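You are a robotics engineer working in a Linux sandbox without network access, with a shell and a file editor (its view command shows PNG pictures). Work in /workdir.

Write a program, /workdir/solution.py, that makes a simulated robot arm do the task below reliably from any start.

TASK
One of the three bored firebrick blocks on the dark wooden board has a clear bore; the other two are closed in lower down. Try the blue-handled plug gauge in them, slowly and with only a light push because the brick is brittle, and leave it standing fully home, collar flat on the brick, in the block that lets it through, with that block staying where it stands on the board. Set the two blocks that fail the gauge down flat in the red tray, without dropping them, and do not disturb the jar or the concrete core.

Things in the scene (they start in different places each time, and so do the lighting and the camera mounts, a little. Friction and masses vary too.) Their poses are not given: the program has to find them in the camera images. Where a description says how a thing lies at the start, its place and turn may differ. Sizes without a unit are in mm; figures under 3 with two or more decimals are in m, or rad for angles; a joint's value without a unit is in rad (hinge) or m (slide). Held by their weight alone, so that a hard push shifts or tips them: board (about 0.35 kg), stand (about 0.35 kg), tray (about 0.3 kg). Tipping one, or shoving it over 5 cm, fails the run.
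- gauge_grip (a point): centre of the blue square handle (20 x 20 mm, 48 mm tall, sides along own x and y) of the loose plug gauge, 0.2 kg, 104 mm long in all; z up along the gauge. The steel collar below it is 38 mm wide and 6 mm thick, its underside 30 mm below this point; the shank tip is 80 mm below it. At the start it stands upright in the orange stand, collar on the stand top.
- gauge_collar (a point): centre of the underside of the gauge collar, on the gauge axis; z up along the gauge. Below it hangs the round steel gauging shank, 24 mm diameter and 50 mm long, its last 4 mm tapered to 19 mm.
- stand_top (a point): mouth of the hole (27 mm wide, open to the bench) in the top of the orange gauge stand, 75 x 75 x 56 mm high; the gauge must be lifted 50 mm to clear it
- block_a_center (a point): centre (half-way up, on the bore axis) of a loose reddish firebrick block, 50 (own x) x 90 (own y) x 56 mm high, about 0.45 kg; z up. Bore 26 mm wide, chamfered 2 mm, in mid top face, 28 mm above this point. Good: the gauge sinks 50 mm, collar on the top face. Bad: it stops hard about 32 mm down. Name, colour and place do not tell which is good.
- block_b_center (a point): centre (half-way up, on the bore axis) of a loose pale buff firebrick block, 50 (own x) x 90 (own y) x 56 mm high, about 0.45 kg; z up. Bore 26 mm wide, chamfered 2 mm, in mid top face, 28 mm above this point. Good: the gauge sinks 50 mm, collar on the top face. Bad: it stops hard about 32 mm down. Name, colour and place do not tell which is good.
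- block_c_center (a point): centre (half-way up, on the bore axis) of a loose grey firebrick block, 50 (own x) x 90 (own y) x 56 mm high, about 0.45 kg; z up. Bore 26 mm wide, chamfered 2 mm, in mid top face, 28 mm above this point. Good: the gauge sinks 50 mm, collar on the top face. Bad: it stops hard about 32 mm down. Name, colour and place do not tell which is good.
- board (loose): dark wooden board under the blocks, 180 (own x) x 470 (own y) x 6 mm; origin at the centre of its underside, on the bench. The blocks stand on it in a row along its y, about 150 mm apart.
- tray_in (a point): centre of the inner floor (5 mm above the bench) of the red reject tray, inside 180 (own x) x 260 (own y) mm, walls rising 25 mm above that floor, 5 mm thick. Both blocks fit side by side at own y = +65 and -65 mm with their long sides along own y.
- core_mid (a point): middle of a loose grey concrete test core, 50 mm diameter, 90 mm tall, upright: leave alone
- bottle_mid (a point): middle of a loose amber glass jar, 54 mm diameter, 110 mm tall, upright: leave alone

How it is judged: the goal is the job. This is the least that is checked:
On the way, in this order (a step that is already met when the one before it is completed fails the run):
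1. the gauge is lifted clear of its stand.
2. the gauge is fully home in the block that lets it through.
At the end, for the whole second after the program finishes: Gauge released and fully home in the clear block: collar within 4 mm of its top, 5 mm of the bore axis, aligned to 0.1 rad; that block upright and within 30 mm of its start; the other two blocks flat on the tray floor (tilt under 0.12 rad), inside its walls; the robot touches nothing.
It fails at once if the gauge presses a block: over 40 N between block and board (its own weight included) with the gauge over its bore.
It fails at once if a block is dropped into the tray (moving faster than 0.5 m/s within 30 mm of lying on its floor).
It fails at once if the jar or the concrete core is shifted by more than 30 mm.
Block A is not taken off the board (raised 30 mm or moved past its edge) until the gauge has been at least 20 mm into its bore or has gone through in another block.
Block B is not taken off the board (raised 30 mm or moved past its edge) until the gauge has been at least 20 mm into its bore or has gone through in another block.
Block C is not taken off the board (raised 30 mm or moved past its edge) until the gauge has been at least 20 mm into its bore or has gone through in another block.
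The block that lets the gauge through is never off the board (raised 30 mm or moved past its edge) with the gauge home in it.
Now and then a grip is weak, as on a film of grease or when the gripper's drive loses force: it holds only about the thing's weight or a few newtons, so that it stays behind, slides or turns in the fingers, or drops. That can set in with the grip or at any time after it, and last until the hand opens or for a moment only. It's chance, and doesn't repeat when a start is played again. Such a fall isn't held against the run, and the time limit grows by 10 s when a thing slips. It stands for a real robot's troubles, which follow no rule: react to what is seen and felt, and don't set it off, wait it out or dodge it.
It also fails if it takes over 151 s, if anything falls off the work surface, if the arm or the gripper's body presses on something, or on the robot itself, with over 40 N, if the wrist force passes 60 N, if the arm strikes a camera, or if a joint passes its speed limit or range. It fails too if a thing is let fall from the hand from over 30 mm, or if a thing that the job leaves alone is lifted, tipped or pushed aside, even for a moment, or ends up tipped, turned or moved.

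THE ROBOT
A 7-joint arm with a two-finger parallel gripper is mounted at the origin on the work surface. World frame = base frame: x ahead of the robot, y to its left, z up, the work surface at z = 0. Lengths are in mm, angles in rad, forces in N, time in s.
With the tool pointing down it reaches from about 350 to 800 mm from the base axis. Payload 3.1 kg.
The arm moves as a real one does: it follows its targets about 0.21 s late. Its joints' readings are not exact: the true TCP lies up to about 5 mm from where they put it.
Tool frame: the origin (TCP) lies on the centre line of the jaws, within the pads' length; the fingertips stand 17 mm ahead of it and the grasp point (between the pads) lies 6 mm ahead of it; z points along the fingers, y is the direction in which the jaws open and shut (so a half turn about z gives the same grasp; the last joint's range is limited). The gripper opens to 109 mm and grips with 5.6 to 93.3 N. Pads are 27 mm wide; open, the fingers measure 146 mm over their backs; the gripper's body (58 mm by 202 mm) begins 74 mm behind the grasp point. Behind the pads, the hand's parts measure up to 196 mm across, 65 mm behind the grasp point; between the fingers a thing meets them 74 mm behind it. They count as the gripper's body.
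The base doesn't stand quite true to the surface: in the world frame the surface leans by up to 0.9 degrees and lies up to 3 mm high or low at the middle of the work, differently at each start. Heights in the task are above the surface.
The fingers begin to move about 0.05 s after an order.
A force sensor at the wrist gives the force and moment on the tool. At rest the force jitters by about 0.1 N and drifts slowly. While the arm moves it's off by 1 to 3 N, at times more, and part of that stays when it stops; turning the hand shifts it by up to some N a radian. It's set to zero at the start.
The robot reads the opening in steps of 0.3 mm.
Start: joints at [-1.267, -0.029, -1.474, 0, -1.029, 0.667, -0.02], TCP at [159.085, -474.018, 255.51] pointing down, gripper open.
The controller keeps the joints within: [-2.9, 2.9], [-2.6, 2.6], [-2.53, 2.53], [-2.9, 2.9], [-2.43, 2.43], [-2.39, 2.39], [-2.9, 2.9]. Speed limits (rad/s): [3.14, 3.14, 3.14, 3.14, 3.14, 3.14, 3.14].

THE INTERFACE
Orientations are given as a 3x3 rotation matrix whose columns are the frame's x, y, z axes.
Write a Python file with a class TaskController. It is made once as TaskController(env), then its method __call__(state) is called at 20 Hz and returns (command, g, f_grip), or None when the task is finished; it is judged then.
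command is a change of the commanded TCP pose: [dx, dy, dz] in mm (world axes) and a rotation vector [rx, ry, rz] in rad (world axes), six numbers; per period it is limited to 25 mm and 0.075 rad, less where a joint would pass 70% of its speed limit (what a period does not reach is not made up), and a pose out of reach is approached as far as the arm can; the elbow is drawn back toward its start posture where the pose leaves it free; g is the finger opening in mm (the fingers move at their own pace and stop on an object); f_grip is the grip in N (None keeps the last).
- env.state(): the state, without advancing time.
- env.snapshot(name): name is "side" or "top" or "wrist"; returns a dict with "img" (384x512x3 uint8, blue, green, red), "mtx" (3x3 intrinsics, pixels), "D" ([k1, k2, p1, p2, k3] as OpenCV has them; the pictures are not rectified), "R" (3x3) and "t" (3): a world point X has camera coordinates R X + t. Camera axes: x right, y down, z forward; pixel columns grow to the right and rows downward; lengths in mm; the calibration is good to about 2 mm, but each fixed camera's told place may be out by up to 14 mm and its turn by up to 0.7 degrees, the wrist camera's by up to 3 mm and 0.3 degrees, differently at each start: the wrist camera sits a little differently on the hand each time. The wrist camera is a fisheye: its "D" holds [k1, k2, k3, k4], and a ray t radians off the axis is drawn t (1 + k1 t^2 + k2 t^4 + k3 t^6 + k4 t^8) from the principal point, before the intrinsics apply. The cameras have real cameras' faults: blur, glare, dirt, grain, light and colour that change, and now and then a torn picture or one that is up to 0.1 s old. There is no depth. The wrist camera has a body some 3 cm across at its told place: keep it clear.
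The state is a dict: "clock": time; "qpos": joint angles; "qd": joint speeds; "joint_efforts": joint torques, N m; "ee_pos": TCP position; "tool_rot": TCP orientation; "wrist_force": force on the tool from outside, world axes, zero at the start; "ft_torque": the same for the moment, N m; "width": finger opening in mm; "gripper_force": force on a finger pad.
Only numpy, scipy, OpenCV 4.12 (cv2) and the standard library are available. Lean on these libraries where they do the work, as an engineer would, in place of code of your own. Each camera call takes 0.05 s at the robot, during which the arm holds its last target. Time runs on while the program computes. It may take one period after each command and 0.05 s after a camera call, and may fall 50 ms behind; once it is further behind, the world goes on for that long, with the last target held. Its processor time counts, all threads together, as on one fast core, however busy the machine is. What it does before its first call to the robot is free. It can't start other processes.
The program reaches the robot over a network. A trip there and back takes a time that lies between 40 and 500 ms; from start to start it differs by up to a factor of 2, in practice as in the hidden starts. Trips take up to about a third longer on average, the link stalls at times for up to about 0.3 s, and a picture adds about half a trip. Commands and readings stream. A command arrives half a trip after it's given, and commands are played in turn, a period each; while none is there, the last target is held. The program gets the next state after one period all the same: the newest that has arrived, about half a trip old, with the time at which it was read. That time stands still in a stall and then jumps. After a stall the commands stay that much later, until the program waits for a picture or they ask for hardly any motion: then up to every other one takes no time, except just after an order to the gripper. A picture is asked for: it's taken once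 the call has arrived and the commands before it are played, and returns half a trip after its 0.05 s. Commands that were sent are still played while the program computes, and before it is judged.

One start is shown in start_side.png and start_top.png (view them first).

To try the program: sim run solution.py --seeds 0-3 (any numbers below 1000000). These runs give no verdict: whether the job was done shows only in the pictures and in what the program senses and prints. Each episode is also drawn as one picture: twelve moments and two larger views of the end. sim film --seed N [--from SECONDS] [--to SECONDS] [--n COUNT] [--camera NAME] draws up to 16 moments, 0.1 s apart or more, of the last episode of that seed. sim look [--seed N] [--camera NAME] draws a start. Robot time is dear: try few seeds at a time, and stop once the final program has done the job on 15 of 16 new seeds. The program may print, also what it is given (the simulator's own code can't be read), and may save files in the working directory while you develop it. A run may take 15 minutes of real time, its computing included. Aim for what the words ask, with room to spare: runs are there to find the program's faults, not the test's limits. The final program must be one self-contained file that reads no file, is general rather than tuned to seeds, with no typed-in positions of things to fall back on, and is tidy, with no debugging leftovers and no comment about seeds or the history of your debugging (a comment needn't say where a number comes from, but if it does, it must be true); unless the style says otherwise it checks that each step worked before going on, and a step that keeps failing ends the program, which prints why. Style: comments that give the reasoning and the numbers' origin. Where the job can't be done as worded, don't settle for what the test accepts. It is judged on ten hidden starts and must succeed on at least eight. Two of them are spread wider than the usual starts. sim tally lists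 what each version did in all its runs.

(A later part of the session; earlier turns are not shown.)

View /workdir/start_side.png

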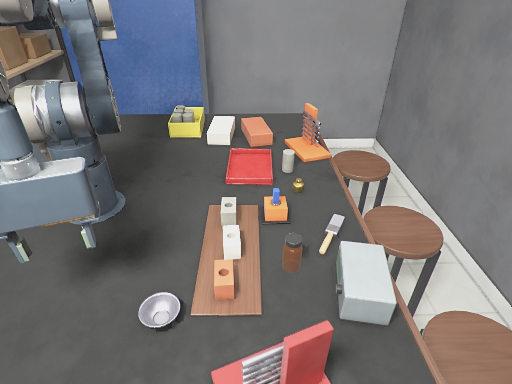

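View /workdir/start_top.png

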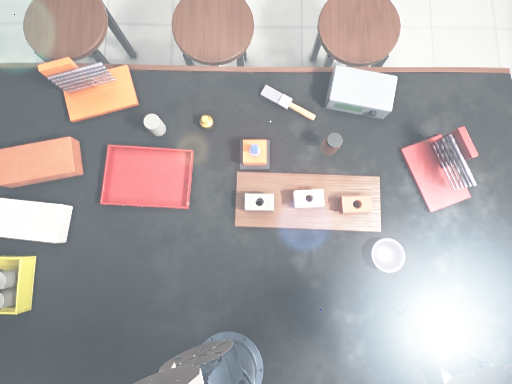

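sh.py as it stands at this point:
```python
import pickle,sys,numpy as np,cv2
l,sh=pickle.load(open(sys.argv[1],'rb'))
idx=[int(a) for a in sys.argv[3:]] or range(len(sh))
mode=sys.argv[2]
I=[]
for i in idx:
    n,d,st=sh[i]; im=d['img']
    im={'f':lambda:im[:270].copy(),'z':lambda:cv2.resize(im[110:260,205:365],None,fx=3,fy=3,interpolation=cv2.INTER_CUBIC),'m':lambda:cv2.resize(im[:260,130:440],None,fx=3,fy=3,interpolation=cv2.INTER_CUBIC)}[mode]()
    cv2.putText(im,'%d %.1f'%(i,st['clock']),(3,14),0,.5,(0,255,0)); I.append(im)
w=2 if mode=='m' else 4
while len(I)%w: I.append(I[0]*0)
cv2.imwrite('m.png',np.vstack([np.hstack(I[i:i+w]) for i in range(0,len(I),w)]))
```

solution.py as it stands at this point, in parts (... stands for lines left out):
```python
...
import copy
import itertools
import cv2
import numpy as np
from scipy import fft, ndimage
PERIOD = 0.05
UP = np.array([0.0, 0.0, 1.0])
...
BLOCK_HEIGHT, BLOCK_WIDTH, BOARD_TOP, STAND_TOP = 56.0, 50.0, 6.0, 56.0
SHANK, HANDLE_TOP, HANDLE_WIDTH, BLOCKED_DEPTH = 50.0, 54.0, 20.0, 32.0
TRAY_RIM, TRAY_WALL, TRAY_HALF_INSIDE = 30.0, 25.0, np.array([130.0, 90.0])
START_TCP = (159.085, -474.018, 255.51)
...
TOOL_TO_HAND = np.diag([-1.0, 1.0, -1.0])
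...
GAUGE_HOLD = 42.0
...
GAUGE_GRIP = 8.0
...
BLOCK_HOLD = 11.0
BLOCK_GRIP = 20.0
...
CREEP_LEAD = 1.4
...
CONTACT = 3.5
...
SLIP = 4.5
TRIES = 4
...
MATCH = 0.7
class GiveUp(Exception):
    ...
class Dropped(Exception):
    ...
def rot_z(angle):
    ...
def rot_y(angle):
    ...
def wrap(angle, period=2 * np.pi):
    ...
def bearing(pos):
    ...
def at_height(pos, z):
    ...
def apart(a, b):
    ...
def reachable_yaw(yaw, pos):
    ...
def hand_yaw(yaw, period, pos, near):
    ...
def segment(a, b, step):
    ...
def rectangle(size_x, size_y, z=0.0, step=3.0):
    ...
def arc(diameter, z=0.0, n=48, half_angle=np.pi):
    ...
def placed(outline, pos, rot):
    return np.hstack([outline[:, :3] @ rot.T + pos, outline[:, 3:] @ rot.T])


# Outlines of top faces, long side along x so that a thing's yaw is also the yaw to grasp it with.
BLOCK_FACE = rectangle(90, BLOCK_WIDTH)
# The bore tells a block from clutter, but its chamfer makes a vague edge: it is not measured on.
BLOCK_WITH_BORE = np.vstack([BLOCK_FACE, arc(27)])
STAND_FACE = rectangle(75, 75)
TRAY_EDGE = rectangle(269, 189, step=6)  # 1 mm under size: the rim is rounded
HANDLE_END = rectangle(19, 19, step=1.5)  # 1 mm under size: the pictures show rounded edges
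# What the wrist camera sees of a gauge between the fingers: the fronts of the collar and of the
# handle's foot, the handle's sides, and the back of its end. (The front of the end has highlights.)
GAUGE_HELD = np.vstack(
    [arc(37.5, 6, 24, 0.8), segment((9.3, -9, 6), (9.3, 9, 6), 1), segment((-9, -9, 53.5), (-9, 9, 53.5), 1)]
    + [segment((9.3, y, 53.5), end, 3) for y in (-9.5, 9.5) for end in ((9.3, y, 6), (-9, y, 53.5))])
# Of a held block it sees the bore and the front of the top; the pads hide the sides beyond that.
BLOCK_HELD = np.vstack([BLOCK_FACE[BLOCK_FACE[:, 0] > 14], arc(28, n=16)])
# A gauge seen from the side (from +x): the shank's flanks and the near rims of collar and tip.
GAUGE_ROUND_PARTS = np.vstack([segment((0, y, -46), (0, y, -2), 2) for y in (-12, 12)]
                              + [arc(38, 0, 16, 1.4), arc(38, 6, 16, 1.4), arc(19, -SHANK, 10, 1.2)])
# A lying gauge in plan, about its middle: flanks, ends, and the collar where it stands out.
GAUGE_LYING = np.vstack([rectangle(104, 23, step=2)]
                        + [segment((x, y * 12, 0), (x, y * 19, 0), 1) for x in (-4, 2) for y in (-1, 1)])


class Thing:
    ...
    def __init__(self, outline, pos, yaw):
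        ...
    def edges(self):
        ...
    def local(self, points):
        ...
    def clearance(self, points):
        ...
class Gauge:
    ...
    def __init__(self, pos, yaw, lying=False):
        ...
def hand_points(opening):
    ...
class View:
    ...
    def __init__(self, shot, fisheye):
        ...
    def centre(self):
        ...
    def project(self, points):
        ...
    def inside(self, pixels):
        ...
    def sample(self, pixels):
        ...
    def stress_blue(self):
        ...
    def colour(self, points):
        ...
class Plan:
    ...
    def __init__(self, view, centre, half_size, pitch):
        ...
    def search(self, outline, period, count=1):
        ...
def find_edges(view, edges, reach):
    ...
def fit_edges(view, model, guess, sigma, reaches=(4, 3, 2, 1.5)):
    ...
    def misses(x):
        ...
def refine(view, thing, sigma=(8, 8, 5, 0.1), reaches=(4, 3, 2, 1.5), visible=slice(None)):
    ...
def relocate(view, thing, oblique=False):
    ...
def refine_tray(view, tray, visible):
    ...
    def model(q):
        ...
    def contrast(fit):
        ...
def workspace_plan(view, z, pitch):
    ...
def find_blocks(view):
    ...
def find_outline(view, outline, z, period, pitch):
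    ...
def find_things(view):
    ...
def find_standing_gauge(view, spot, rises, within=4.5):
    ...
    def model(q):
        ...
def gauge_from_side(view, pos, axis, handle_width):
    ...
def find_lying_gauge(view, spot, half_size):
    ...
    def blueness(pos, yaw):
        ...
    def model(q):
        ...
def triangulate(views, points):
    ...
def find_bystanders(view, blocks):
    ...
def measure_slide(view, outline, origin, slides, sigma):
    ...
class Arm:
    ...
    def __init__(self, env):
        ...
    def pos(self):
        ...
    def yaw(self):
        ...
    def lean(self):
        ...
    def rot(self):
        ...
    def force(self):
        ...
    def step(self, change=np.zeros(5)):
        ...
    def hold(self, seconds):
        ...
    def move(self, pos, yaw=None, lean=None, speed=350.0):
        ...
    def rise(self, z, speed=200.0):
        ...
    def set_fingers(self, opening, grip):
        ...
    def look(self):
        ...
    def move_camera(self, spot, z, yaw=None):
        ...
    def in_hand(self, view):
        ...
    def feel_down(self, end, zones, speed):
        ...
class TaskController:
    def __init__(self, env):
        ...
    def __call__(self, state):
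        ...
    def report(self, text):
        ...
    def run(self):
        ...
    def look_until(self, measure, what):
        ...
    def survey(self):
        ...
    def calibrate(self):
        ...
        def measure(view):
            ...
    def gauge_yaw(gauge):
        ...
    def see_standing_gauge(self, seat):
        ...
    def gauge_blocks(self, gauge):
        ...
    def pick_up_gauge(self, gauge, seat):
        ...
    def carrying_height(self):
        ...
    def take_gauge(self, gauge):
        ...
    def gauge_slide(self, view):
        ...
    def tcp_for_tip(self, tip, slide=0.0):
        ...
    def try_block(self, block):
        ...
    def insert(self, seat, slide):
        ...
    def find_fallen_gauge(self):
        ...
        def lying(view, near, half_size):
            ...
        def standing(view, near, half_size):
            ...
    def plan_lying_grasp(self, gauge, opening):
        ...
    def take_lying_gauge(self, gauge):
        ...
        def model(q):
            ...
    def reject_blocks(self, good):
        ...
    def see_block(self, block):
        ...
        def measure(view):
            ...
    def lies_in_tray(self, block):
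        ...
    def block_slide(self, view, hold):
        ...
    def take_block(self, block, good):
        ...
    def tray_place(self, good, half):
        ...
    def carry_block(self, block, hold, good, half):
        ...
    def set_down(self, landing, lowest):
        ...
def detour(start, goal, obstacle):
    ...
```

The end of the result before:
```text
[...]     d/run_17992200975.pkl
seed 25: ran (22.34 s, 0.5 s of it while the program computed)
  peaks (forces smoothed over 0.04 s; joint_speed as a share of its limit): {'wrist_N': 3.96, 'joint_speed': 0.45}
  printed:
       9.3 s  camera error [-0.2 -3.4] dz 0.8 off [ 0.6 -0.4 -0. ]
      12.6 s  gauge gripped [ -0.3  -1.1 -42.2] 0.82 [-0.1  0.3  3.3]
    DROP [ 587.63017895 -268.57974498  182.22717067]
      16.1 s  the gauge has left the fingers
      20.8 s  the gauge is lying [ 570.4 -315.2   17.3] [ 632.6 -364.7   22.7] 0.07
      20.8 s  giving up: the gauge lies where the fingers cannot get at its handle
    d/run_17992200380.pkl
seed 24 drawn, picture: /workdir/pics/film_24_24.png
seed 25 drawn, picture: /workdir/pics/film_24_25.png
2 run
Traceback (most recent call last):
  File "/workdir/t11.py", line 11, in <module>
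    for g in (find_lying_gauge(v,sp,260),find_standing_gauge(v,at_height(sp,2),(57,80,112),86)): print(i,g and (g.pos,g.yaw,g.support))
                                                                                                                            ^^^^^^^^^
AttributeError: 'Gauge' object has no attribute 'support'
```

```bash
cd /workdir; python3 sh.py d/run_17992200975.pkl m 7 9 10 11 12 13; cp m.png m2.png;  python3 sh.py d/run_17992200380.pkl f 7 8; python3 - <<'E'
from solution import *
import pickle
for f,i,p,y in (('d/run_17992198889.pkl',7,(600,-313,23),1.25),('d/run_17992198816.pkl',8,(500,-203,23),.27)):
    l,sh=pickle.load(open(f,'rb')); v=View(sh[i][1],True)
    for a in (y,y+np.pi): print(v.colour(np.array(p)+(0.3*HANDLE_END[:,:3]-[30,0,0])@rot_z(a).T))
E
```

View /workdir/m2.png

View /workdir/m.png

```text
[65.131035 60.577843 67.38245 ]
[120.34961  113.998314 133.10886 ]
[254.99475 252.19766 232.57582]
[253.4193  254.93555 254.13626]
```

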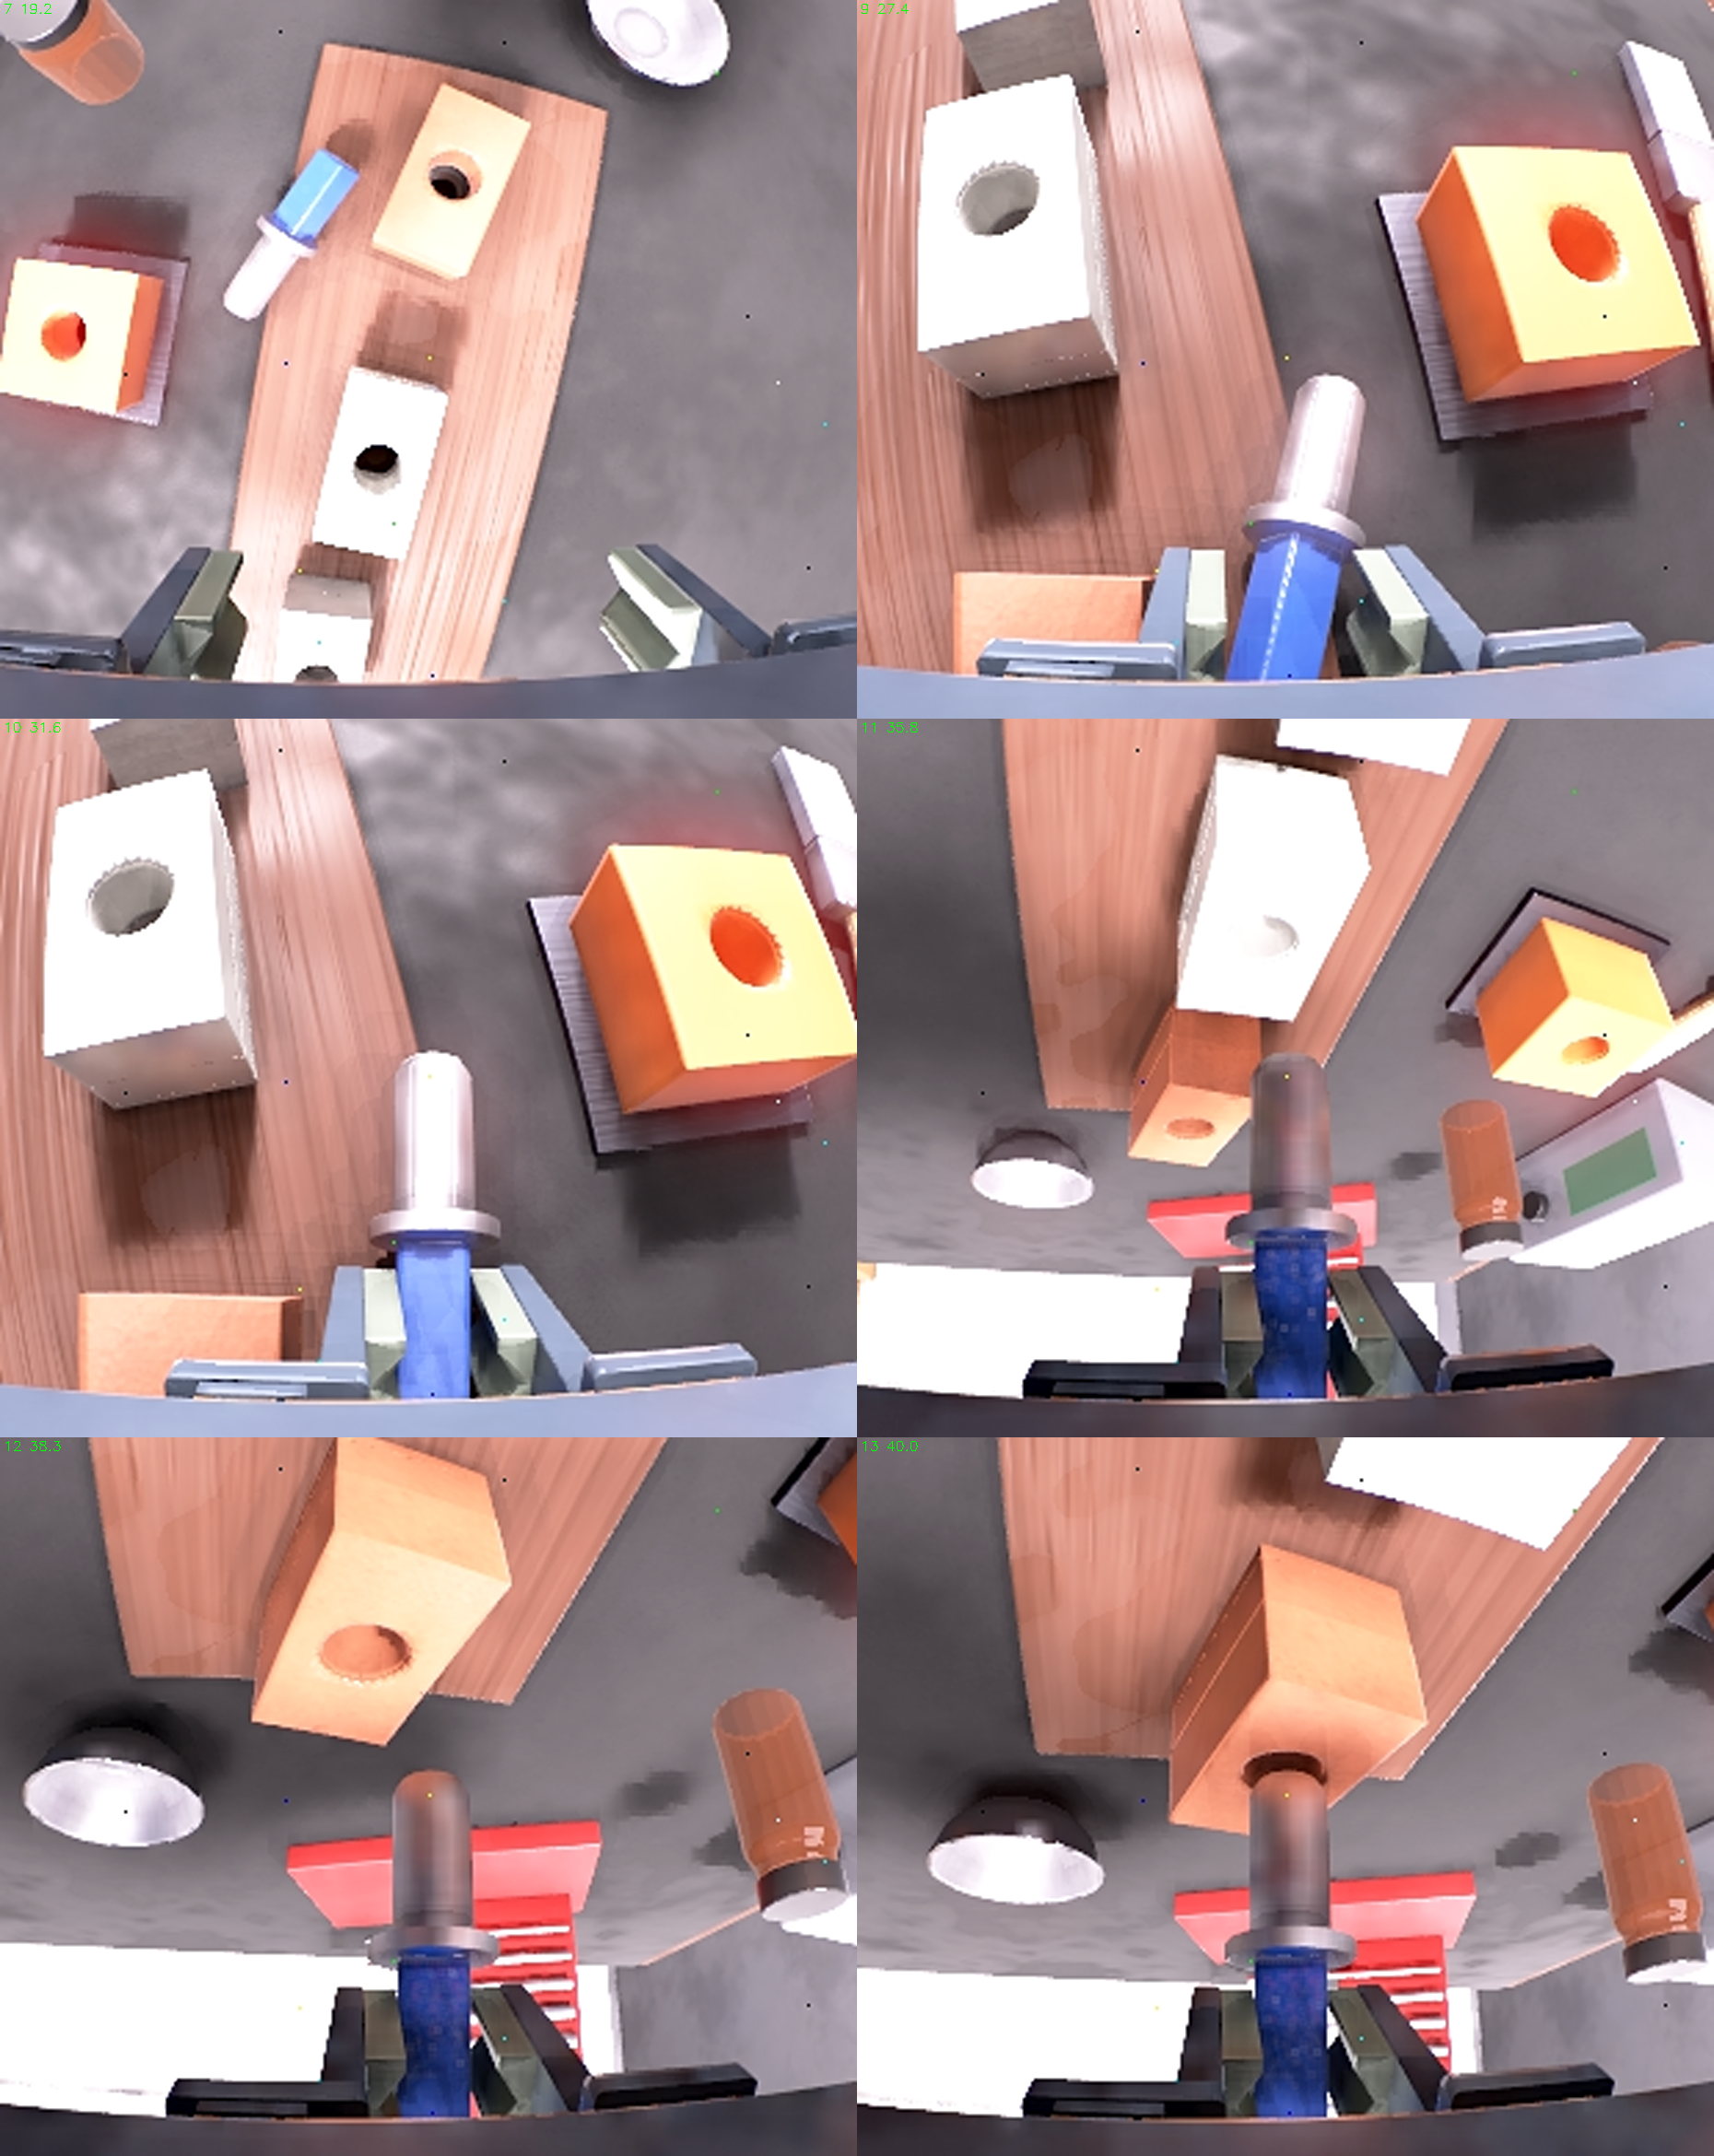

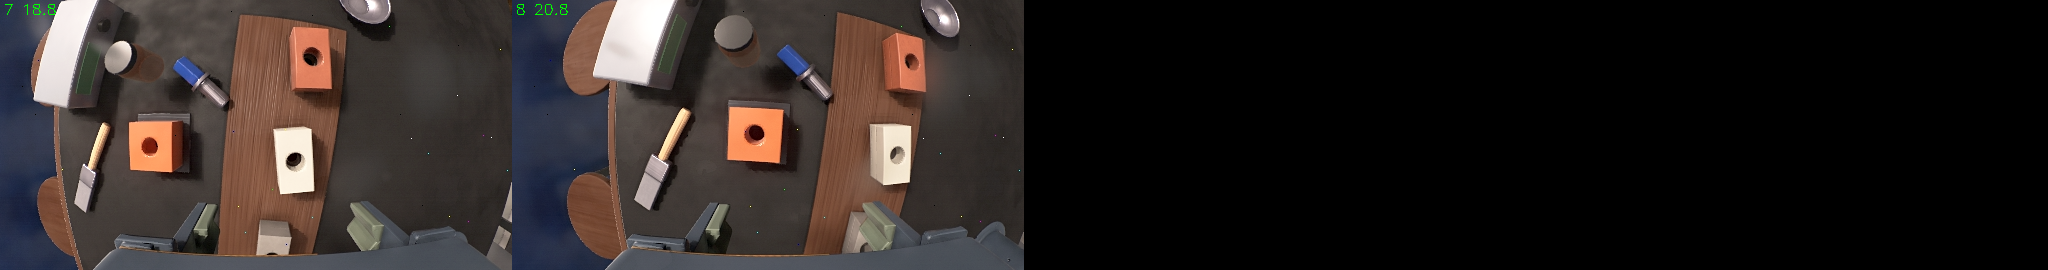

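```bash
cd /workdir; cat > t12.py <<'E'
from solution import *
import pickle
np.set_printoptions(precision=2,suppress=True)
l,sh=pickle.load(open('d/run_17992200975.pkl','rb')); e=np.array([-3.8,-3.6,0])
d,st=sh[0][1:]; H=st['tool_rot']@TOOL_TO_HAND; m=d['R']@H,d['t']+d['R']@st['ee_pos']
b=find_blocks(View(sh[2][1],True))[0]; print(b.pos)
I=[]
def V(i): v=View(sh[i][1],True); v.t=v.t-m[0]@e; return v
relocate(V(7),b);print(b.pos); b0=copy.deepcopy(b); relocate(V(12),b);print(b.pos)
for i in (10,11,12,13,14):
    v=V(i); h=copy.copy(v); h.rot,h.t=m[0],m[1]-m[0]@e
    model=lambda q:gauge_from_side(h,q[:3],rot_y(q[3])@UP,q[4])
    for hh in (h,h.stress_blue()):
        F=[fit_edges(hh,model,[*(np.array([20.2,0,-23.2])+k*rot_y(-.944)@UP),-.944,21],(2,1,2,.03,2)) for k in (-6,-3,0,3,6)]
        q,s=max(F,key=lambda f:f[1]); print(i,q,round(s,2),q[:3]-50*rot_y(q[3])@UP,[round(f[1],2) for f in F])
    im=cv2.resize(sh[i][1]['img'][60:230,220:350],None,fx=5,fy=5,interpolation=cv2.INTER_CUBIC)
    P=[h.project(model(np.array([23.2,-1.73,-24.3,-.99,18.85]))[:,:3]),v.project(placed(np.vstack([BLOCK_FACE,arc(30)]),b.pos,rot_z(b.yaw))[:,:3])]
    for p in np.vstack(P): cv2.circle(im,tuple(((p-[220,60]+.5)*5).astype(int).tolist()),1,(0,255,0),-1)
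    I.append(im)
cv2.imwrite('m.png',np.hstack([I[0],I[2],I[4]]))
E
python3 t12.py
```

View /workdir/m.png

```text
[ 490. -340.   62.]
[ 484.24 -347.84   57.47]
[ 481.27 -352.17   57.97]
10 [ 25.79  -2.94 -29.1   -1.    19.06] 0.54 [ 67.87  -2.94 -56.09] [0.54, 0.51, 0.5, 0.48, 0.46]
10 [ 25.76  -2.99 -29.14  -1.    18.9 ] 0.59 [ 67.92  -2.99 -56.01] [0.59, 0.49, 0.45, 0.44, 0.41]
11 [ 26.92  -2.19 -28.07  -0.94  19.32] 0.51 [ 67.33  -2.19 -57.51] [0.51, 0.47, 0.47, 0.4, 0.35]
11 [ 26.97  -2.03 -27.95  -0.94  19.22] 0.45 [ 67.47  -2.03 -57.26] [0.45, 0.42, 0.37, 0.35, 0.36]
12 [ 26.09  -2.29 -29.04  -0.97  20.08] 0.64 [ 67.44  -2.29 -57.16] [0.64, 0.56, 0.5, 0.52, 0.46]
12 [ 26.05  -2.31 -29.02  -0.97  19.26] 0.58 [ 67.33  -2.31 -57.24] [0.58, 0.56, 0.48, 0.49, 0.43]
13 [ 26.78  -2.14 -28.34  -0.95  20.05] 0.58 [ 67.35  -2.14 -57.57] [0.58, 0.58, 0.51, 0.49, 0.47]
13 [ 24.21  -1.92 -23.89  -1.03  19.28] 0.6 [ 67.15  -1.92 -49.51] [0.56, 0.6, 0.48, 0.48, 0.47]
14 [ 23.56  -1.93 -24.06  -1.01  20.11] 0.62 [ 65.87  -1.93 -50.71] [0.58, 0.62, 0.61, 0.52, 0.49]
14 [ 23.5   -1.83 -24.61  -1.01  19.5 ] 0.61 [ 65.85  -1.83 -51.19] [0.53, 0.61, 0.6, 0.53, 0.47]
```

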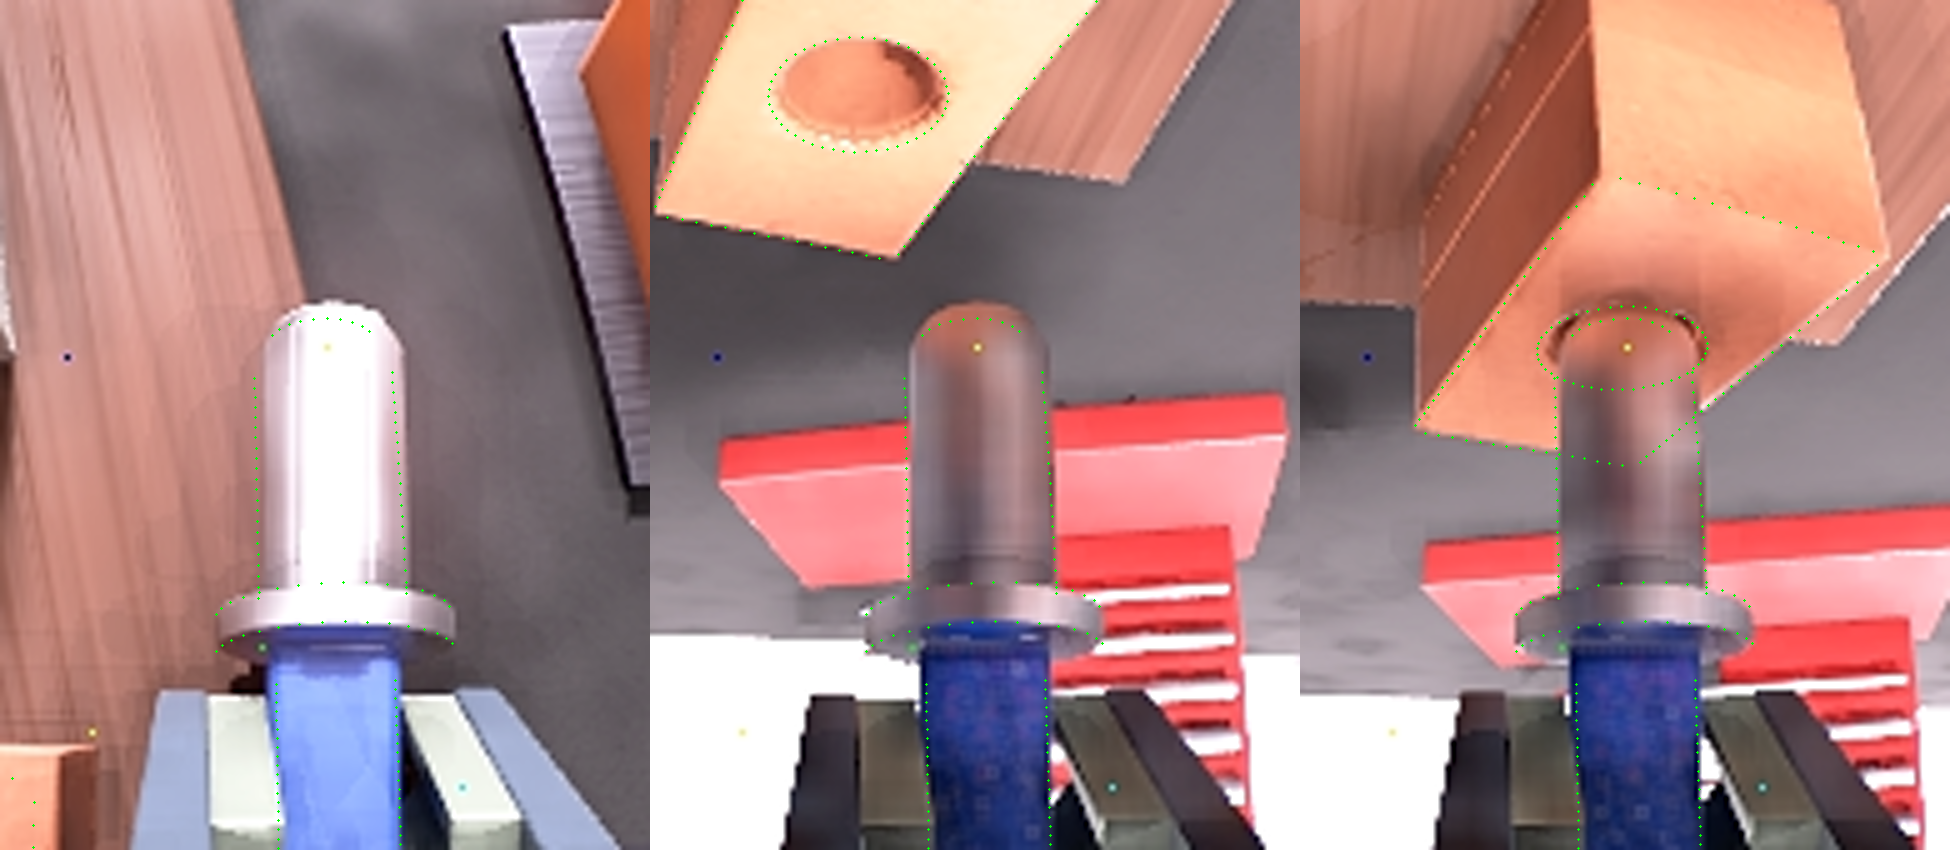

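```bash
cd /workdir; python3 - <<'E'
exec(open('ed.py').read())
rep("arc(19, -SHANK, 10, 1.2)]","arc(19, -SHANK, 30, 1.2)]")
save()
E
cat > t13.py <<'E'
from solution import *
import pickle
np.set_printoptions(precision=2,suppress=True)
l,sh=pickle.load(open('d/run_17992200975.pkl','rb')); e=np.array([-3.8,-3.6,0])
d,st=sh[0][1:]; H=st['tool_rot']@TOOL_TO_HAND; m=d['R']@H,d['t']+d['R']@st['ee_pos']
for i in (10,11,12,13):
    h=View(sh[i][1],True); h.rot,h.t=m[0],m[1]-m[0]@e
    model=lambda q:gauge_from_side(h,q[:3],rot_z(q[5])@rot_y(q[3])@UP,q[4])
    F=[fit_edges(h,model,[*(np.array([20.2,0,-23.2])+k*rot_y(-.944)@UP),-.944+p,20,0],(3,2,3,.08,2,.04)) for k in (-6,-3,0,3,6) for p in (-.12,0,.12)]
    for q,s in sorted(F,key=lambda f:-f[1])[:3]: print(i,q,round(s,2),q[:3]-50*rot_z(q[5])@rot_y(q[3])@UP)
l,sh=pickle.load(open('d/run_17992198889.pkl','rb')); v=View(sh[7][1],True)
for s,p,y in Plan(v,at_height(v.centre,23),260,1.6).search(GAUGE_LYING,np.pi,1):
    for a in (y,y+np.pi): print(s,p,y,v.colour(p+(0.3*HANDLE_END[:,:3]-[30,0,0])@rot_z(a).T))
E
python3 t13.py
```

```text
10 [ 23.27  -3.3  -33.23  -1.15  20.92  -0.01] 0.86 [ 68.83  -3.87 -53.81]
10 [ 23.13  -3.43 -34.33  -1.16  21.06  -0.01] 0.84 [ 68.95  -3.93 -54.35]
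10 [ 27.01  -2.56 -28.08  -0.94  19.62  -0.04] 0.78 [ 67.32  -4.3  -57.62]
11 [ 26.96  -2.27 -28.06  -0.94  20.57  -0.05] 0.77 [ 67.18  -4.1  -57.71]
11 [ 26.94  -2.27 -28.12  -0.94  20.55  -0.05] 0.77 [ 67.22  -4.11 -57.69]
11 [ 23.61  -2.78 -30.28  -1.11  20.89  -0.01] 0.76 [ 68.49  -3.45 -52.31]
12 [ 23.84  -2.46 -30.06  -1.1   21.17  -0.01] 0.86 [ 68.46  -2.77 -52.62]
12 [ 26.35  -1.87 -25.87  -0.96  20.25  -0.03] 0.76 [ 67.38  -2.92 -54.43]
12 [ 26.96  -2.03 -28.18  -0.93  20.45  -0.03] 0.76 [ 67.06  -3.14 -58.03]
13 [ 23.71  -2.56 -30.24  -1.11  21.34  -0.01] 0.83 [ 68.5   -2.83 -52.44]
13 [ 27.46  -1.76 -24.51  -0.92  20.09  -0.04] 0.81 [ 67.11  -3.22 -54.94]
13 [ 27.43  -1.77 -24.58  -0.92  20.1   -0.04] 0.81 [ 67.15  -3.22 -54.92]
0.7421075105667114 [ 600.01 -313.15   23.  ] 1.9063575270307547 [255.   253.64 233.12]
0.7421075105667114 [ 600.01 -313.15   23.  ] 1.9063575270307547 [254.98 254.95 254.99]
```

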